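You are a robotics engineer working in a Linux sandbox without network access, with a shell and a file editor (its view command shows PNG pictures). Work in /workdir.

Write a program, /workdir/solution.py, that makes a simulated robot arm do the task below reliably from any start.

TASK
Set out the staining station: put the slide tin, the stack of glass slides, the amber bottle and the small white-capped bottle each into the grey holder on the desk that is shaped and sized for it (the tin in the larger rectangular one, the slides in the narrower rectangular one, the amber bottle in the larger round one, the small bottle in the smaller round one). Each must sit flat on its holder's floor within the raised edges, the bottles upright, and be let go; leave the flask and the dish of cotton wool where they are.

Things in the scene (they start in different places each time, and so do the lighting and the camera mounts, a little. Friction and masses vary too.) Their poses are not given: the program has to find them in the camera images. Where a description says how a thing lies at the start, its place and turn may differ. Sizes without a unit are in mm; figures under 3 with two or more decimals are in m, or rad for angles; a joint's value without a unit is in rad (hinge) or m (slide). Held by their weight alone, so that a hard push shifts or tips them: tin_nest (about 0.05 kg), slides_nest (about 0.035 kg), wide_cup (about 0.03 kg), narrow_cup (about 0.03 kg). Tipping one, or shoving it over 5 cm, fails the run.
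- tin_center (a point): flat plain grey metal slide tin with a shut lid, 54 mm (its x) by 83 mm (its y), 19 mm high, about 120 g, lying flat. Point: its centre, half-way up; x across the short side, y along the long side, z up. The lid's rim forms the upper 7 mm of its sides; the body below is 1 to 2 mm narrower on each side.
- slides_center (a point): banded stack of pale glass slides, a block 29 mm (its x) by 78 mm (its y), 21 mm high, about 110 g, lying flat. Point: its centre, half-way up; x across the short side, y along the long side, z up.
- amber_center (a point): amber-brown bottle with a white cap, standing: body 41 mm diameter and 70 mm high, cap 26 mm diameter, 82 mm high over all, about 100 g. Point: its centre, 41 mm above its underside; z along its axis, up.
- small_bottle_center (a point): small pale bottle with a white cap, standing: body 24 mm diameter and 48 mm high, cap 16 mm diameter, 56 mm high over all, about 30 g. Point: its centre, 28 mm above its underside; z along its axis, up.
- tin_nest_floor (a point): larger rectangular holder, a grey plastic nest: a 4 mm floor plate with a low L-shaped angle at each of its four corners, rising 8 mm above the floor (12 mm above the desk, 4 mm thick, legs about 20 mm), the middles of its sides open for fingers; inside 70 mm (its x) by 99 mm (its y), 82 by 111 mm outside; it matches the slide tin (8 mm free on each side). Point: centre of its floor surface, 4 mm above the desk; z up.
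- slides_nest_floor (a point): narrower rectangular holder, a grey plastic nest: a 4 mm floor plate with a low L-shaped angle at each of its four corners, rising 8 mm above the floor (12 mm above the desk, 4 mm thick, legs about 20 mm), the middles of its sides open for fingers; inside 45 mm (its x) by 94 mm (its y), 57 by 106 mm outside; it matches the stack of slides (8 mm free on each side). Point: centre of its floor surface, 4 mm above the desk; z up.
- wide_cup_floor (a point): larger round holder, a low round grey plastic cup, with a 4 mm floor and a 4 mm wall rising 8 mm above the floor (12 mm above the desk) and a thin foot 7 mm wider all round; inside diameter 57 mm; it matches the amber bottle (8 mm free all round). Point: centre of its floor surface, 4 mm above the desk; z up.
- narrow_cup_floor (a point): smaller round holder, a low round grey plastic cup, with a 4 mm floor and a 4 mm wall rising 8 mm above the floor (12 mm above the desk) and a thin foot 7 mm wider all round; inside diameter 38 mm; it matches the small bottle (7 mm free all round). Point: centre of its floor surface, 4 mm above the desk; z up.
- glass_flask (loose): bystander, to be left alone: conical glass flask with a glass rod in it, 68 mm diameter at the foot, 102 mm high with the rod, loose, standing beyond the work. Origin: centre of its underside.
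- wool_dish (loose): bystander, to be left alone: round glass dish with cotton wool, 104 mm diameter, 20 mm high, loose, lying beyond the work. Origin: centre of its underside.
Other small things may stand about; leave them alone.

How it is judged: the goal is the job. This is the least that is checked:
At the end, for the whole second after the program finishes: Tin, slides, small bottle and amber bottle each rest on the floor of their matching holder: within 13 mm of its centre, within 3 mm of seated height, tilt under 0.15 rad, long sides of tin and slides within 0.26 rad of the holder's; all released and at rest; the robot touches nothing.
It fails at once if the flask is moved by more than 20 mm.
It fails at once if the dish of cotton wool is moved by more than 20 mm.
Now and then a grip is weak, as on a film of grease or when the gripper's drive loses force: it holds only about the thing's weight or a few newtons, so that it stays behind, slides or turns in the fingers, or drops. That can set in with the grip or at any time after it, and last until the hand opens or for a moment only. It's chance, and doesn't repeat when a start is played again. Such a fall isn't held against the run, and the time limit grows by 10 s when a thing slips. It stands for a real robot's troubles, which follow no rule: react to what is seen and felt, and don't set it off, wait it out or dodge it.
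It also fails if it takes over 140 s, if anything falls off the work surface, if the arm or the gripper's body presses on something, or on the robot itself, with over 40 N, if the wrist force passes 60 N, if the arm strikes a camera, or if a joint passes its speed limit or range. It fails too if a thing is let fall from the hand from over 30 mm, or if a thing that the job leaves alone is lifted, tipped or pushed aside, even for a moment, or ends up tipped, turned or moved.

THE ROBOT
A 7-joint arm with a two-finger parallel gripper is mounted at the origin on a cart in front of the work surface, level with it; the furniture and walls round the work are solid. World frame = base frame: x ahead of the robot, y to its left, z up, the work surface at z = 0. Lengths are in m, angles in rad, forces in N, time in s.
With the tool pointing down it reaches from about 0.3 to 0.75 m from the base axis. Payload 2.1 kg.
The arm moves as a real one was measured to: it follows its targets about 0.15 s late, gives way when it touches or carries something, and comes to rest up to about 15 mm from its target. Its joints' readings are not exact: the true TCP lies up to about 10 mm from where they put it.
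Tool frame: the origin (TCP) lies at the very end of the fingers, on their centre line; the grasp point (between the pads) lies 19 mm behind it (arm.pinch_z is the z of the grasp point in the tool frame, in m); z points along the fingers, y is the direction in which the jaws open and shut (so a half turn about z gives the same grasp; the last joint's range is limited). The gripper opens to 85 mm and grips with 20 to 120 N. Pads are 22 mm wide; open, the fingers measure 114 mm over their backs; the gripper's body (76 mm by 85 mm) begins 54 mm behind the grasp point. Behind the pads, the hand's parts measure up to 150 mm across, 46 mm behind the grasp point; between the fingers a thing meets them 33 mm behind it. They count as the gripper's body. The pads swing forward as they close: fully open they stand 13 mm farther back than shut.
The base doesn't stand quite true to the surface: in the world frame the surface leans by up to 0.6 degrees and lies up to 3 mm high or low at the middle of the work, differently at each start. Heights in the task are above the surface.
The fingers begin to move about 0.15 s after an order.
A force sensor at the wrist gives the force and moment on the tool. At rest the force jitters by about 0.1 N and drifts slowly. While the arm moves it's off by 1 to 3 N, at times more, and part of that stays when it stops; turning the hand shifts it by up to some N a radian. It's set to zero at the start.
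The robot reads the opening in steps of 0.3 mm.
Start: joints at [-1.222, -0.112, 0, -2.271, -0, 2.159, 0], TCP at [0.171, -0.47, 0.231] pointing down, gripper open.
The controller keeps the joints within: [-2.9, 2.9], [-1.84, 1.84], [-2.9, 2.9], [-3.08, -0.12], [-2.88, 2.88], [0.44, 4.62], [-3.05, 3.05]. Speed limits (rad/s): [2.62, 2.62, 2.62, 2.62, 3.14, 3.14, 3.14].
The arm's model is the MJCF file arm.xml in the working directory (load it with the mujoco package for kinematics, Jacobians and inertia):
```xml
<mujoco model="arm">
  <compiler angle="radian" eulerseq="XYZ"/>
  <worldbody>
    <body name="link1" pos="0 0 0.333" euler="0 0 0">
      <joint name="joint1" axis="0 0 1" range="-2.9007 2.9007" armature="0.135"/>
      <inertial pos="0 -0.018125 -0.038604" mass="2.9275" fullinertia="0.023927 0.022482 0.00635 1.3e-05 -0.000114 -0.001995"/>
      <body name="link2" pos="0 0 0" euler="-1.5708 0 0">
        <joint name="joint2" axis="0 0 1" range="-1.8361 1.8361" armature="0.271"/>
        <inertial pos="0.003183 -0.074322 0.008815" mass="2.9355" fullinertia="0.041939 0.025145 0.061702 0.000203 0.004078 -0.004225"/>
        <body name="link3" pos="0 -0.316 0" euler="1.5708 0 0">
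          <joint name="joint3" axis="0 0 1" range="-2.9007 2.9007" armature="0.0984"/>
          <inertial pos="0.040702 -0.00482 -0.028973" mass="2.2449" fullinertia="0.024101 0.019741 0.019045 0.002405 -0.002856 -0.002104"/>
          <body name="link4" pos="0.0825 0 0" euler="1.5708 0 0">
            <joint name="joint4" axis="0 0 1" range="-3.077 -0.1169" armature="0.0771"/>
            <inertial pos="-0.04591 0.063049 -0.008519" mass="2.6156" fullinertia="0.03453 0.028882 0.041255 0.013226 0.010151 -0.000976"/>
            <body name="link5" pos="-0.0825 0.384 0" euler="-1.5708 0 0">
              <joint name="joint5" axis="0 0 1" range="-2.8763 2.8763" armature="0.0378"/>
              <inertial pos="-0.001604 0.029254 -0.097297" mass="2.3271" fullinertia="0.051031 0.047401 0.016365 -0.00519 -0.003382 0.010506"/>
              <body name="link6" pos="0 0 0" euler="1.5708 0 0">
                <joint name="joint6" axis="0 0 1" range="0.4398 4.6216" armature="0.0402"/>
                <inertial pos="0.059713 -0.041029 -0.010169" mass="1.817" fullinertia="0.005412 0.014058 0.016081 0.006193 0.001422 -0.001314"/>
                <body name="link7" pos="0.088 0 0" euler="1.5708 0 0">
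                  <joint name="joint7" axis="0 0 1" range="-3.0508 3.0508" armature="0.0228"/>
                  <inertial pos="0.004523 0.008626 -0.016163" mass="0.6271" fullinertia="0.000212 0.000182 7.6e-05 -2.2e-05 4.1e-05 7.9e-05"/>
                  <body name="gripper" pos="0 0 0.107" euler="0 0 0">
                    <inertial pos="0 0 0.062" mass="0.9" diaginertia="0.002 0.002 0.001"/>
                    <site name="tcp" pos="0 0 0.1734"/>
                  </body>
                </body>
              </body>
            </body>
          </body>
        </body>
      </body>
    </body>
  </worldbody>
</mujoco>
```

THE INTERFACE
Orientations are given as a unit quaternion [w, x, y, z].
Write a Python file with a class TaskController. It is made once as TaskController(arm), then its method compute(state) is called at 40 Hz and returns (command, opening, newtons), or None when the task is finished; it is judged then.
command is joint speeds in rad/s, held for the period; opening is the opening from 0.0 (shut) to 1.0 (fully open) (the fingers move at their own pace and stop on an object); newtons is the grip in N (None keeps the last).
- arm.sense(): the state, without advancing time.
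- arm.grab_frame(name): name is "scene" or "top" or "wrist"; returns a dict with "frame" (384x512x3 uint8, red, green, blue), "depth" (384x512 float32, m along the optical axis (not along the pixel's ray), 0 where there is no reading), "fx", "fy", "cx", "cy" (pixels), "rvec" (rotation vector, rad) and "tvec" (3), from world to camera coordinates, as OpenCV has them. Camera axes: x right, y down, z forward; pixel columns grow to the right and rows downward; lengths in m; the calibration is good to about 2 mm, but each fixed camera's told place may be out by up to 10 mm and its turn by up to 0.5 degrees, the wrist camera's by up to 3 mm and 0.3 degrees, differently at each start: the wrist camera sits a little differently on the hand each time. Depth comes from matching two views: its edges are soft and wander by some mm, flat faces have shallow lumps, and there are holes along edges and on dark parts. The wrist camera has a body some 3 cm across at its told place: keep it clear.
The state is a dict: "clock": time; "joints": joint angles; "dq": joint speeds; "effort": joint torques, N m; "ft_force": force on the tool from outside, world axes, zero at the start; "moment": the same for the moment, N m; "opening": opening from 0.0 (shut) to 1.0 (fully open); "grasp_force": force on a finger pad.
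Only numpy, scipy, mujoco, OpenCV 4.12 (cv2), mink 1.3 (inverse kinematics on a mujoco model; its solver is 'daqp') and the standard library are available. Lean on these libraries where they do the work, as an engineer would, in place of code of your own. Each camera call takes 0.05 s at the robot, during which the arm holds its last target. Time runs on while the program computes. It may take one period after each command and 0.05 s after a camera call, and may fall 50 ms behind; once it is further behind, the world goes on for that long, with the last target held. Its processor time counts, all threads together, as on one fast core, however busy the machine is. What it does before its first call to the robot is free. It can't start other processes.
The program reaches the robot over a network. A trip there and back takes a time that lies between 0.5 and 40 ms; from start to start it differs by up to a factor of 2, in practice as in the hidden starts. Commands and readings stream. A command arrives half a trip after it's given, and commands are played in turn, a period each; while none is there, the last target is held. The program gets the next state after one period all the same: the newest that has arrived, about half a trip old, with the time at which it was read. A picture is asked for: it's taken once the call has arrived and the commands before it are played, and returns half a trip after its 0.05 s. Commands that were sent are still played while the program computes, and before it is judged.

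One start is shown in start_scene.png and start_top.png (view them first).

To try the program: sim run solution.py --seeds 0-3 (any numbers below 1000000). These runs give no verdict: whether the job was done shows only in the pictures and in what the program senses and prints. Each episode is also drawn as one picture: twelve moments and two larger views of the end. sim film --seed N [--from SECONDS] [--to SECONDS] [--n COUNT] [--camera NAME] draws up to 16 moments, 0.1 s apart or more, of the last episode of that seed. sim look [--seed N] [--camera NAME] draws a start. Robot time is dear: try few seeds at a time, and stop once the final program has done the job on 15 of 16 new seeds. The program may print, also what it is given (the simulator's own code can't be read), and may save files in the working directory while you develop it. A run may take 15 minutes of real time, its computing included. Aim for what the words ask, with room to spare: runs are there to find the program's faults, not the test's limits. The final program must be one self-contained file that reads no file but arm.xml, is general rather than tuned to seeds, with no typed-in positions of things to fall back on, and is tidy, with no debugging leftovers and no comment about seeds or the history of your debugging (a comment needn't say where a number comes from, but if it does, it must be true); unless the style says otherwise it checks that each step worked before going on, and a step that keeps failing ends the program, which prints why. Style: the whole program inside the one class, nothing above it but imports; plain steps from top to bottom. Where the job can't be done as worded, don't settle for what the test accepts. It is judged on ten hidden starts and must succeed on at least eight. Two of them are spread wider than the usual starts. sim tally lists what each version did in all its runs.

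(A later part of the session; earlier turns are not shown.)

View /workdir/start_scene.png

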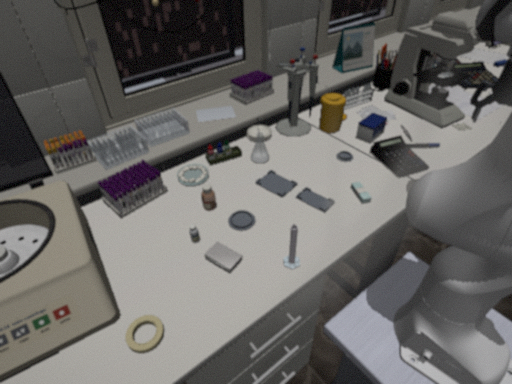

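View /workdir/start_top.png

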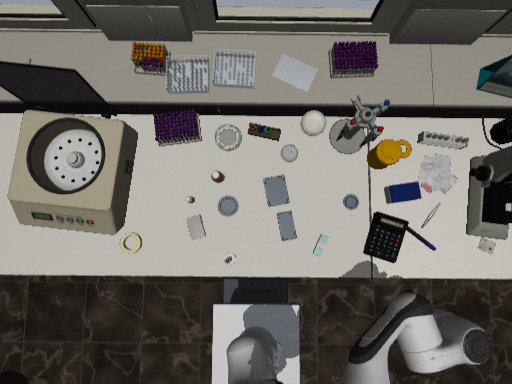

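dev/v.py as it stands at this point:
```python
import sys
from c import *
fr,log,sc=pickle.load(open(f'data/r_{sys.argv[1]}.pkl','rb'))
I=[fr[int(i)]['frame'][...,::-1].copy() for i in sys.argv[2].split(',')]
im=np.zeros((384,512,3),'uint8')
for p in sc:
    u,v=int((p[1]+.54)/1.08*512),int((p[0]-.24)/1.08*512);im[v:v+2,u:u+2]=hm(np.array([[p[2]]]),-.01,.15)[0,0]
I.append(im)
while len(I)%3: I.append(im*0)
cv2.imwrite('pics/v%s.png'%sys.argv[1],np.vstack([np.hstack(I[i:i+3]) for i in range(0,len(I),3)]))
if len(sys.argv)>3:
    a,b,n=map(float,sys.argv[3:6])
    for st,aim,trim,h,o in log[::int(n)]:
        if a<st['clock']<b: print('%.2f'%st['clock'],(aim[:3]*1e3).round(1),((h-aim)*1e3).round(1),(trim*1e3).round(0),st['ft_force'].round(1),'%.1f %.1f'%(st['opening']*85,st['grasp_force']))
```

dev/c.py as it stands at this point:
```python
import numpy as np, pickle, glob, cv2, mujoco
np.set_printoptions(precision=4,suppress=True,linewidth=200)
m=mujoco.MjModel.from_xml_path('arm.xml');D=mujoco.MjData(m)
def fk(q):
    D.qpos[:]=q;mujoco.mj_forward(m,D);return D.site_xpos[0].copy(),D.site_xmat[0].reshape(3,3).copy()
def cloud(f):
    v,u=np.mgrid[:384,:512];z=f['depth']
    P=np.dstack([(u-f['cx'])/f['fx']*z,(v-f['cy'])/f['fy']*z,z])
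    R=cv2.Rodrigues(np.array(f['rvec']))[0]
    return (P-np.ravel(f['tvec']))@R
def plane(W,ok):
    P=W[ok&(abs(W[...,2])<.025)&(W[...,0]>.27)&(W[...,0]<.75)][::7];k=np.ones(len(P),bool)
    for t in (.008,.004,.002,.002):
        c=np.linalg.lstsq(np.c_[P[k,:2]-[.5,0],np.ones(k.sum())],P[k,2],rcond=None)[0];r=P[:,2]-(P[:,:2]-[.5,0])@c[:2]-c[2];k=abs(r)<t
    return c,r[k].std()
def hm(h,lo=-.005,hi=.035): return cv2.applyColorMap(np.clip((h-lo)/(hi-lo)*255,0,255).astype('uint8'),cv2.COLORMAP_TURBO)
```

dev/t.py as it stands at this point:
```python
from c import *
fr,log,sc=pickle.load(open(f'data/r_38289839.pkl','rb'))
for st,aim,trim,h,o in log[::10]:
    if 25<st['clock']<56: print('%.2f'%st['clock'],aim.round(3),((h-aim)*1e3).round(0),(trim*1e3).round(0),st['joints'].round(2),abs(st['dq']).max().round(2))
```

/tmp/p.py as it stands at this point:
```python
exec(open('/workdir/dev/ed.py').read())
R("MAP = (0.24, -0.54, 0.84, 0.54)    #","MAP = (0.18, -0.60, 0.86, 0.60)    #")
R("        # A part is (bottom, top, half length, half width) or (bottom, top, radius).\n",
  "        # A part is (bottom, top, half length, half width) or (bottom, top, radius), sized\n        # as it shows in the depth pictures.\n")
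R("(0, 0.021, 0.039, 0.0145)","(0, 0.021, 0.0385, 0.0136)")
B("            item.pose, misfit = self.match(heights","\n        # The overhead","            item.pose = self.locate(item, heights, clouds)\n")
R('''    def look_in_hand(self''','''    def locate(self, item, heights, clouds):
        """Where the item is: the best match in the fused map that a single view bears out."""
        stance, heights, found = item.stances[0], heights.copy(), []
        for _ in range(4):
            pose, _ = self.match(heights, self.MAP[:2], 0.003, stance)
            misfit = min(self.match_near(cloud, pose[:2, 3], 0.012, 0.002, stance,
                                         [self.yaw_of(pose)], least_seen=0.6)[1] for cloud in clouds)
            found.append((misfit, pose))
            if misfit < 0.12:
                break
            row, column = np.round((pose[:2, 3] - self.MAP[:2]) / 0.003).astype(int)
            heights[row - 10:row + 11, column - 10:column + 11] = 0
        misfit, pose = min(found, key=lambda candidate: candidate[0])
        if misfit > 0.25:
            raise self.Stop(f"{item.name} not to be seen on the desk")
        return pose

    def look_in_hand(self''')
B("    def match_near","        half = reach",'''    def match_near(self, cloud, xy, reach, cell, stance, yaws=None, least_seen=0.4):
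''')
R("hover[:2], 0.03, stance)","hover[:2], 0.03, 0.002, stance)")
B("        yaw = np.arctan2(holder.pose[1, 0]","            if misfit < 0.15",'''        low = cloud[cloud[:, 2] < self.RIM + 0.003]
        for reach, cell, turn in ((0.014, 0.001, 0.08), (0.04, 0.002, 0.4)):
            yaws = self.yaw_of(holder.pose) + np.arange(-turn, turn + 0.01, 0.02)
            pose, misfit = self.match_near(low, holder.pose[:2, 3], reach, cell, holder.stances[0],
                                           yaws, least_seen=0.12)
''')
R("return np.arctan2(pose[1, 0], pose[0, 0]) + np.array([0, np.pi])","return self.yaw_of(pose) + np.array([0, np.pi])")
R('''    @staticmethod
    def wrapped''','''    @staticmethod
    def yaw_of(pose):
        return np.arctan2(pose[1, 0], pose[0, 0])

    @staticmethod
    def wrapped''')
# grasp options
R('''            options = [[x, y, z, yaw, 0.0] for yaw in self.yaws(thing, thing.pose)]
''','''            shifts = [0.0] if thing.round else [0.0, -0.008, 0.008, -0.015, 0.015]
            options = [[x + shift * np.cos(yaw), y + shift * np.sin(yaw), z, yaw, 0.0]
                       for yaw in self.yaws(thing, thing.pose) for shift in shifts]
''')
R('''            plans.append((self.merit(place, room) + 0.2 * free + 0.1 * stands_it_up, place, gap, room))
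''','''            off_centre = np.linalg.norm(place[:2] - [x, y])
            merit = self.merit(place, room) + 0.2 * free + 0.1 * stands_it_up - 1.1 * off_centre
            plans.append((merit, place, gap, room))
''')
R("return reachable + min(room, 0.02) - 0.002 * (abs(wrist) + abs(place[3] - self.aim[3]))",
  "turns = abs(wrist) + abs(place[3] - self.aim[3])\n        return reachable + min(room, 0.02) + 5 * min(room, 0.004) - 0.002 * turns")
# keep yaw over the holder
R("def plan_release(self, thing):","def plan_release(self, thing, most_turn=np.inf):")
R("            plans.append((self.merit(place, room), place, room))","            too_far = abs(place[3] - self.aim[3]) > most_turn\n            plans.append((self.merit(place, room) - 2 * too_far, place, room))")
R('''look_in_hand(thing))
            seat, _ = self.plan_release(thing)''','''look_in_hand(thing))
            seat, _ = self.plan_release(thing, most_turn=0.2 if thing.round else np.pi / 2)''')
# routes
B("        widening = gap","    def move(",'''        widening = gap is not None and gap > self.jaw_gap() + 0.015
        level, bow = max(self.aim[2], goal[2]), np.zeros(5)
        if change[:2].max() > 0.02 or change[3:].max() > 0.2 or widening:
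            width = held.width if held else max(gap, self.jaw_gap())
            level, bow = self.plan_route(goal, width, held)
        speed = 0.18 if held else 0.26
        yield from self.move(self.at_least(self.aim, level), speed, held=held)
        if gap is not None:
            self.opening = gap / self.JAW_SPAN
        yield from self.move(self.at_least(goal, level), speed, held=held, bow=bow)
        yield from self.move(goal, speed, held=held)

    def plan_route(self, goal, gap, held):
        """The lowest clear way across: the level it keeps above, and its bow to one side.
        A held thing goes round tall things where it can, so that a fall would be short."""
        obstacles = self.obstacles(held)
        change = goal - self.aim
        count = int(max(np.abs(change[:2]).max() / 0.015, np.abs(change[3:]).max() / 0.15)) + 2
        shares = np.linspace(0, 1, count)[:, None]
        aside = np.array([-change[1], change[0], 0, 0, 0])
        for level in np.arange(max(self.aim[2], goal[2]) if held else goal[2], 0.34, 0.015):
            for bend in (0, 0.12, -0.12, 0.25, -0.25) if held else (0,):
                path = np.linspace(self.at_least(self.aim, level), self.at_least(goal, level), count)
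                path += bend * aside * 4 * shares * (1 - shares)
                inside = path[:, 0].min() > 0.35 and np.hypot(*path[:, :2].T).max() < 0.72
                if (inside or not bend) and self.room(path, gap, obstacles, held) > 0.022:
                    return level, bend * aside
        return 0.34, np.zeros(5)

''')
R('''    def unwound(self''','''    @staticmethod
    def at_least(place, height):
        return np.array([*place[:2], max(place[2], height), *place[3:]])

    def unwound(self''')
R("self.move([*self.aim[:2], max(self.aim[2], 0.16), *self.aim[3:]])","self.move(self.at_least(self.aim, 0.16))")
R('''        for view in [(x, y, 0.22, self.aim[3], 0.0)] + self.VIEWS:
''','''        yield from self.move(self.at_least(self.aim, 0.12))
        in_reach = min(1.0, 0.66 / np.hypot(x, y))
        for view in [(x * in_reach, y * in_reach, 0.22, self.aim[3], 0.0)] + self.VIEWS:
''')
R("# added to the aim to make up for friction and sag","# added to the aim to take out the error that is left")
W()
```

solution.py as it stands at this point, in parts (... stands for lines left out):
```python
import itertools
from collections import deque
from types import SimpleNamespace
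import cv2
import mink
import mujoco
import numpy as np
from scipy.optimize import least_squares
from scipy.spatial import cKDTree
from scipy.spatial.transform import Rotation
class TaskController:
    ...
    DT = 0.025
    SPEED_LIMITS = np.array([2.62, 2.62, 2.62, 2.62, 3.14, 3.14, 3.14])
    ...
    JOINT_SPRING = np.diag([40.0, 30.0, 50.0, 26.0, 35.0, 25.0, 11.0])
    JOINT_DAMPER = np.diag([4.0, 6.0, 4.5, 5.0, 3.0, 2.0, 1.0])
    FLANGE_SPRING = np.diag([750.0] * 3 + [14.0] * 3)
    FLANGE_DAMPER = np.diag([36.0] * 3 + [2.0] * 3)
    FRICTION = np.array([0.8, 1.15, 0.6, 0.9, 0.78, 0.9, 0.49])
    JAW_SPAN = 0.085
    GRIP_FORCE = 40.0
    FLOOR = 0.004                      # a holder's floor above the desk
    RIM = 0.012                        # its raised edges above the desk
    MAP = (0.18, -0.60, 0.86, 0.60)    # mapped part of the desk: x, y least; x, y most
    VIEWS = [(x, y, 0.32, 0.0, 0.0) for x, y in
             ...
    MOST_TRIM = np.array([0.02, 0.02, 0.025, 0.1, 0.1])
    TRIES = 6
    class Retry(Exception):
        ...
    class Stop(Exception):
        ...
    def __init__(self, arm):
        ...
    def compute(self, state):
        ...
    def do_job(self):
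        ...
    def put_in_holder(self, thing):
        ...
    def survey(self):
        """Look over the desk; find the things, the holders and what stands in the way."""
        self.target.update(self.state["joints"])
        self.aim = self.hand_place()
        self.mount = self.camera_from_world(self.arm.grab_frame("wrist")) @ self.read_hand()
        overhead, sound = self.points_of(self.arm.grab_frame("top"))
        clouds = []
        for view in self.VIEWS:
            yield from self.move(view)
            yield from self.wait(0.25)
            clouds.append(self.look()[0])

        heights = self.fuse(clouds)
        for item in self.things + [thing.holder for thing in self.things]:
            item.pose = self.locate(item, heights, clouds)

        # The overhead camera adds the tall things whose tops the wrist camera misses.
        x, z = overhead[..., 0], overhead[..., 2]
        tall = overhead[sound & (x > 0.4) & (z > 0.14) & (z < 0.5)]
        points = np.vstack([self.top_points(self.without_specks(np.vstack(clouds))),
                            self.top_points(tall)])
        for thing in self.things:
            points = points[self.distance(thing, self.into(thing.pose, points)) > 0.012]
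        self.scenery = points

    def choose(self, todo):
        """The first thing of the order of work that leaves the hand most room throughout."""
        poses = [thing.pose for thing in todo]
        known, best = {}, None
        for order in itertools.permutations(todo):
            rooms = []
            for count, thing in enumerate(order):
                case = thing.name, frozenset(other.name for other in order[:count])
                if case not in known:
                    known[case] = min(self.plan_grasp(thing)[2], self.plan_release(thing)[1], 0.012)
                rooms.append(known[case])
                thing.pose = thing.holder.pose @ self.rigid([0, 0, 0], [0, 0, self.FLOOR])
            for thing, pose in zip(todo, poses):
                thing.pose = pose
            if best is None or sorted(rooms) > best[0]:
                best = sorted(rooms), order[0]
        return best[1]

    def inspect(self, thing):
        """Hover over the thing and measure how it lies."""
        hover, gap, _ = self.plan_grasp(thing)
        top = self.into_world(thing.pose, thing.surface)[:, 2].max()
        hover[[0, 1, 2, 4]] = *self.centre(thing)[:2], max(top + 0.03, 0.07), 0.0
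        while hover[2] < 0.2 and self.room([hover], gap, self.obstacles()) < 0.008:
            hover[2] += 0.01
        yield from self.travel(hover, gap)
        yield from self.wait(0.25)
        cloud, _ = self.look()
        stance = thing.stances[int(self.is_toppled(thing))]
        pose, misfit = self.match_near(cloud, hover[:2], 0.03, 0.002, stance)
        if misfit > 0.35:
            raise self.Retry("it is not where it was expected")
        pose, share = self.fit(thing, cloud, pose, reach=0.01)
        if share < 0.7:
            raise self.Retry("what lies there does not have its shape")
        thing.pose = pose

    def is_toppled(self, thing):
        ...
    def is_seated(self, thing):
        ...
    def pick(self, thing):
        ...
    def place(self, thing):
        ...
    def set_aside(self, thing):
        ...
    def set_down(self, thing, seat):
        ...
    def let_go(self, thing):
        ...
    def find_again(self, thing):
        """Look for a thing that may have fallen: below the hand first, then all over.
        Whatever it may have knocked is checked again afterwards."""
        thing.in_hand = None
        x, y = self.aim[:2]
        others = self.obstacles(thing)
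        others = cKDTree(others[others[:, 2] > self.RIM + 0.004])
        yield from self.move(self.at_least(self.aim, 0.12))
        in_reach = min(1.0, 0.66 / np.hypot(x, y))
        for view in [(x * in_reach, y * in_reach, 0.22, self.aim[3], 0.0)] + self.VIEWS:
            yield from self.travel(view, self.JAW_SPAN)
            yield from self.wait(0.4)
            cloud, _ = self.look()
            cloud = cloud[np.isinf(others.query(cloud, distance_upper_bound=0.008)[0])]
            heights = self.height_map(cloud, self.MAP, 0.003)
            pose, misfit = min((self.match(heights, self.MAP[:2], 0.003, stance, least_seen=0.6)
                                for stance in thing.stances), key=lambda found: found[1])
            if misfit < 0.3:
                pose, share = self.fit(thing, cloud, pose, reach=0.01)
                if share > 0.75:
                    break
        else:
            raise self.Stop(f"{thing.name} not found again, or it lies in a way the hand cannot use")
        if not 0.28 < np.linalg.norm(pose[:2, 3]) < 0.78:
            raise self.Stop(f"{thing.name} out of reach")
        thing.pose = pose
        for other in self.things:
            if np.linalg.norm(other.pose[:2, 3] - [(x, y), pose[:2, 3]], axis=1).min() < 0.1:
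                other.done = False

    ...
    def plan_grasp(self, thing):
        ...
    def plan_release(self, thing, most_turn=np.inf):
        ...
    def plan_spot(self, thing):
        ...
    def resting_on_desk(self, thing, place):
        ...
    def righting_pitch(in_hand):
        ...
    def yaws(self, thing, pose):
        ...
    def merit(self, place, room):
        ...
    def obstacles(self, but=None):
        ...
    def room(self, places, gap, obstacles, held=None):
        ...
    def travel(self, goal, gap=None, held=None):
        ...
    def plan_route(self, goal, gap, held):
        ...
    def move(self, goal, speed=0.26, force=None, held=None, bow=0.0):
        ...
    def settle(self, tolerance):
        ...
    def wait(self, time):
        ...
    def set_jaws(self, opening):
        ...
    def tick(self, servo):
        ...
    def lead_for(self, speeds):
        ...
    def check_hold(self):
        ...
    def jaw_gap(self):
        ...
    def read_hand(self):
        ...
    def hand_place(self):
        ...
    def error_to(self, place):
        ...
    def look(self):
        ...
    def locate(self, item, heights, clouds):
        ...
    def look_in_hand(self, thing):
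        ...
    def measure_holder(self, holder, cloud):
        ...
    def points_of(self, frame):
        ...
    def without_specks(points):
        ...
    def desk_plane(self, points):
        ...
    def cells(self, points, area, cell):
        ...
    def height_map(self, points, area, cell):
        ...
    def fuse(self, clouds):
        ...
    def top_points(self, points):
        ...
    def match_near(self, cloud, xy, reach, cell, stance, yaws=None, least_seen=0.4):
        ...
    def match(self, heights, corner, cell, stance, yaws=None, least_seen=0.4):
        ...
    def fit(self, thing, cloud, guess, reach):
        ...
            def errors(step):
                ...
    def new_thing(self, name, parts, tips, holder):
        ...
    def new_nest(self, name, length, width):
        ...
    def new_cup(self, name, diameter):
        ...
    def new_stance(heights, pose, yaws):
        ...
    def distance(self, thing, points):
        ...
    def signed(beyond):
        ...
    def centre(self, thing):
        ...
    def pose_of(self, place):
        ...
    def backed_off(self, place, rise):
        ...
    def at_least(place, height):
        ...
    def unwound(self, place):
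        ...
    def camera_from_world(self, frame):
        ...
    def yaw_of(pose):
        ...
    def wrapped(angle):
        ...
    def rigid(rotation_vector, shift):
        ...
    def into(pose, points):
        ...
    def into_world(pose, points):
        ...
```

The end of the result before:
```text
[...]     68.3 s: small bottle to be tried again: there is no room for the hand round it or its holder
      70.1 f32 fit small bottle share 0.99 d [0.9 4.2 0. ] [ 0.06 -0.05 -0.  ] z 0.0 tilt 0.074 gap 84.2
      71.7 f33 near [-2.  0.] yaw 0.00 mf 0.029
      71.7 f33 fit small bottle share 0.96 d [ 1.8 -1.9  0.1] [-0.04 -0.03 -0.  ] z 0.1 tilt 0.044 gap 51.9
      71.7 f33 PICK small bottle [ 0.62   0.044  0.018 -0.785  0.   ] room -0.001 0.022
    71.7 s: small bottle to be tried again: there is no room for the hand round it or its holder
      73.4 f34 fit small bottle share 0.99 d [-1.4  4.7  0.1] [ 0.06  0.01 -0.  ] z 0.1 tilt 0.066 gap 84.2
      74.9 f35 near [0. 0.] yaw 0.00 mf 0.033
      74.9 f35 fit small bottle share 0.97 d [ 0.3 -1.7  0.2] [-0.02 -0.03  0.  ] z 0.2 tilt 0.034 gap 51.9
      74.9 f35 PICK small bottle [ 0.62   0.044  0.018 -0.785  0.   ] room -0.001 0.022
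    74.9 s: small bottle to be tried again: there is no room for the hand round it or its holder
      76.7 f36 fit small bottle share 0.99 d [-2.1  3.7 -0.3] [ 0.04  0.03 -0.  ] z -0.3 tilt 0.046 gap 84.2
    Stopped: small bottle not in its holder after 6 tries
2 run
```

```bash
cd /workdir; rm data/r_97109017.pkl; python dev/v.py 97100955 6,25,26; cat > dev/t.py <<'E'
from c import *
fr,log,sc=pickle.load(open(f'data/r_97100955.pkl','rb'))
P=sc-[.619,.044,0];P=P[(np.linalg.norm(P[:,:2],axis=1)<.085)&(P[:,2]>.02)];P=P[np.argsort(np.linalg.norm(P[:,:2],axis=1))];print((P[:30]*1e3).round())
E
python dev/t.py
```

View /workdir/pics/v97100955.png

```text
[[ -7.   8.  58.]
 [-11.   4.  57.]
 [-11.   8.  54.]]
```

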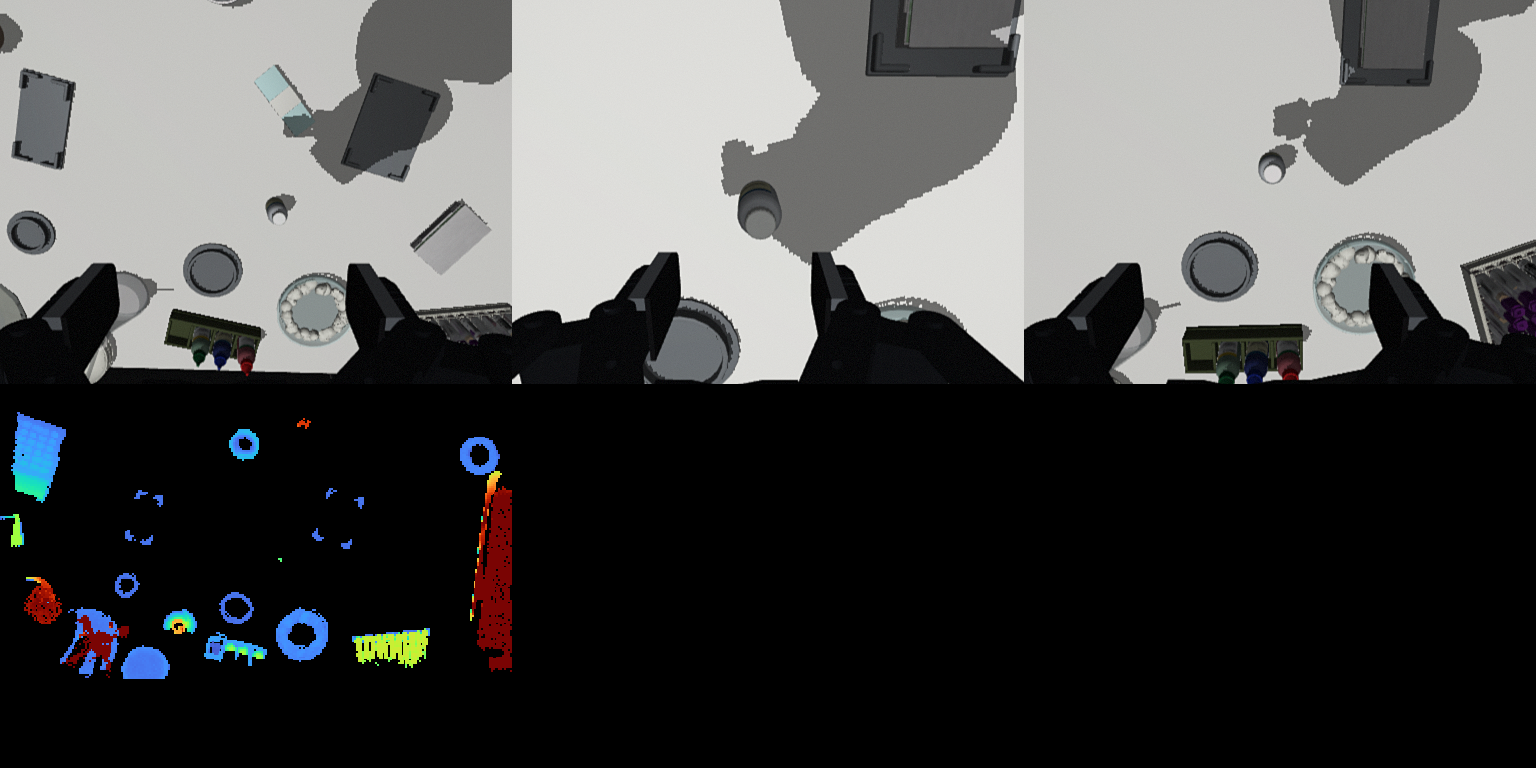

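```bash
cd /workdir; cat > /tmp/p.py <<'E'
exec(open('/workdir/dev/ed.py').read())
B("\n        # The overhead camera adds","    def choose",'''        self.scenery = self.scenery_from(clouds, overhead[sound])

''')
R('''    def look_in_hand(self''','''    def scenery_from(self, clouds, overhead):
        """Points on top of all but the four things. The overhead camera's points add the
        tall things whose tops the wrist camera misses."""
        tall = overhead[(overhead[:, 0] > 0.4) & (overhead[:, 2] > 0.14) & (overhead[:, 2] < 0.5)]
        points = np.vstack([self.top_points(self.without_specks(np.vstack(clouds))),
                            self.top_points(tall)])
        for thing in self.things:
            beside = self.distance(thing, self.into(thing.pose, points) * [1, 1, 0])
            points = points[(beside > 0.02) | (points[:, 2] > thing.height + 0.02)]
        return points

    def look_in_hand(self''')
R("cKDTree(others[others[:, 2] > self.RIM + 0.004])","cKDTree(others[others[:, 2] > self.RIM + 0.004, :2])")
R("others.query(cloud, distance_upper_bound=0.008)","others.query(cloud[:, :2], distance_upper_bound=0.008)")
R("            if misfit < 0.3:\n","            if misfit < 0.45:\n")
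R("if misfit > 0.35:","if misfit > 0.5:")
W()
E
python /tmp/p.py
cat > dev/off5.py <<'E'
import sys,time;sys.path.insert(0,'.')
from c import *
from solution import TaskController as T
from scipy.sparse.csgraph import connected_components
from scipy.spatial import cKDTree
class A:
    def grab_frame(s,n): return s.f
a=A();t=T(a)
def L(f): a.f=f;t.state=f['st'];return t.look()
for fn in sorted(glob.glob('data/r_*')):
    fr=pickle.load(open(fn,'rb'))[0]
    t.state=fr[0]['st'];t.mount=t.camera_from_world(fr[0])@t.read_hand()
    cl=[L(f)[0] for f in fr[2:8]];H=t.fuse(cl);t.aim=np.zeros(5)
    for it in t.things+[x.holder for x in t.things]: it.pose=t.locate(it,H,cl)
    o,k=t.points_of(fr[1]);sc=t.scenery=t.scenery_from(cl,o[k]);sc=sc[(sc[:,2]>.016)&(abs(sc[:,1])<.42)&(sc[:,0]<.72)]
    tr=cKDTree(sc[:,:2]);n,l=connected_components(tr.sparse_distance_matrix(tr,.012))
    print([round(t.plan_grasp(x)[2],3).item() for x in t.things],[round(float(t.plan_release(x)[1]),3) for x in t.things] if 0 else '',[(int((l==i).sum()),sc[l==i].max(0).round(3).tolist()) for i in range(n) if (l==i).sum()<8])
    # searching for a thing that is absent must find nothing
    o=[]
    for th in t.things:
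        ot=t.obstacles();ot=np.vstack([ot]+[ot[-1500:]+d for d in ([.008,0,0],[-.008,0,0],[0,.008,0],[0,-.008,0])]*0);ot=cKDTree(ot[ot[:,2]>.016,:2]);b=(9,0)
        for c in cl[::2]:
            c=c[np.isinf(ot.query(c[:,:2],distance_upper_bound=.008)[0])];h=t.height_map(c,t.MAP,.003)
            p,mf=min((t.match(h,t.MAP[:2],.003,s,least_seen=.6) for s in th.stances),key=lambda f:f[1])
            if mf<b[0]: b=(mf,t.fit(th,c,p,.01)[1])
        o.append('%.2f/%.2f'%b)
    print('    false',*o)
E
sed -i 's/round(t.plan_grasp(x)\[2\],3).item()/round(float(t.plan_grasp(x)[2]),3)/' dev/off5.py; python dev/off5.py
```

```text
[0.048, 0.019, 0.071, 0.062]  [(2, [0.368, -0.416, 0.017])]
    false 0.58/0.00 0.57/0.00 0.48/0.00 0.74/0.00
[0.056, 0.054, 0.026, 0.033]  [(3, [0.368, -0.416, 0.017])]
    false 0.57/0.00 0.55/0.00 0.51/0.00 0.74/0.00
[0.043, 0.051, 0.059, 0.046]  [(7, [0.372, -0.416, 0.018]), (5, [0.712, -0.368, 0.017]), (5, [0.716, -0.332, 0.017]), (7, [0.716, -0.14, 0.029])]
    false 0.51/0.00 0.51/0.00 0.42/0.00 0.70/0.00
[0.048, 0.019, 0.068, 0.031]  [(4, [0.376, -0.416, 0.018])]
    false 0.58/0.00 0.57/0.00 0.48/0.00 0.74/0.00
[0.048, 0.019, 0.071, 0.031]  [(4, [0.376, -0.416, 0.018])]
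    false 0.58/0.00 0.58/0.00 0.49/0.00 0.74/0.00
[0.1, 0.032, 0.02, 0.033]  [(2, [0.716, -0.348, 0.017])]
    false 0.58/0.00 0.58/0.00 0.48/0.00 0.74/0.00
[0.036, 0.051, 0.023, 0.028]  [(1, [0.396, -0.416, 0.019]), (7, [0.716, -0.364, 0.017]), (5, [0.716, -0.332, 0.018])]
    false 0.57/0.00 0.56/0.00 0.52/0.00 0.72/0.00
[0.053, 0.043, 0.033, 0.042]  [(2, [0.36, -0.416, 0.017]), (1, [0.716, -0.372, 0.016]), (1, [0.716, -0.356, 0.016])]
    false 0.58/0.00 0.55/0.00 0.49/0.00 0.73/0.00
[0.022, 0.046, 0.026, 0.041]  [(1, [0.4, -0.416, 0.021])]
    false 0.54/0.00 0.53/0.00 0.50/0.00 0.71/0.00
[0.046, 0.055, 0.023, 0.042]  [(5, [0.376, -0.416, 0.017])]
    false 0.55/0.00 0.54/0.00 0.50/0.00 0.72/0.00
[0.016, 0.043, 0.022, 0.06]  [(3, [0.348, -0.412, 0.019])]
    false 0.53/0.00 0.51/0.00 0.45/0.00 0.70/0.00
[0.1, 0.044, 0.072, 0.041]  [(6, [0.716, -0.38, 0.017])]
    false 0.57/0.00 0.57/0.00 0.50/0.00 0.74/0.00
[0.044, 0.072, 0.024, 0.07]  [(4, [0.376, -0.416, 0.017]), (5, [0.716, -0.364, 0.017]), (2, [0.716, -0.348, 0.016])]
    false 0.59/0.00 0.57/0.00 0.53/0.00 0.75/0.00
[0.047, 0.019, 0.073, 0.028]  [(3, [0.372, -0.416, 0.018]), (1, [0.716, -0.38, 0.016]), (6, [0.716, -0.356, 0.232])]
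    false 0.58/0.00 0.58/0.00 0.51/0.00 0.74/0.00
[0.04, 0.052, 0.054, 0.034]  [(2, [0.4, -0.416, 0.019]), (6, [0.716, 0.1, 0.018]), (4, [0.716, -0.348, 0.017]), (3, [0.716, -0.148, 0.023]), (2, [0.716, 0.124, 0.017]), (7, [0.716, -0.412, 0.146])]
    false 0.58/0.00 0.59/0.00 0.51/0.00 0.75/0.00
```

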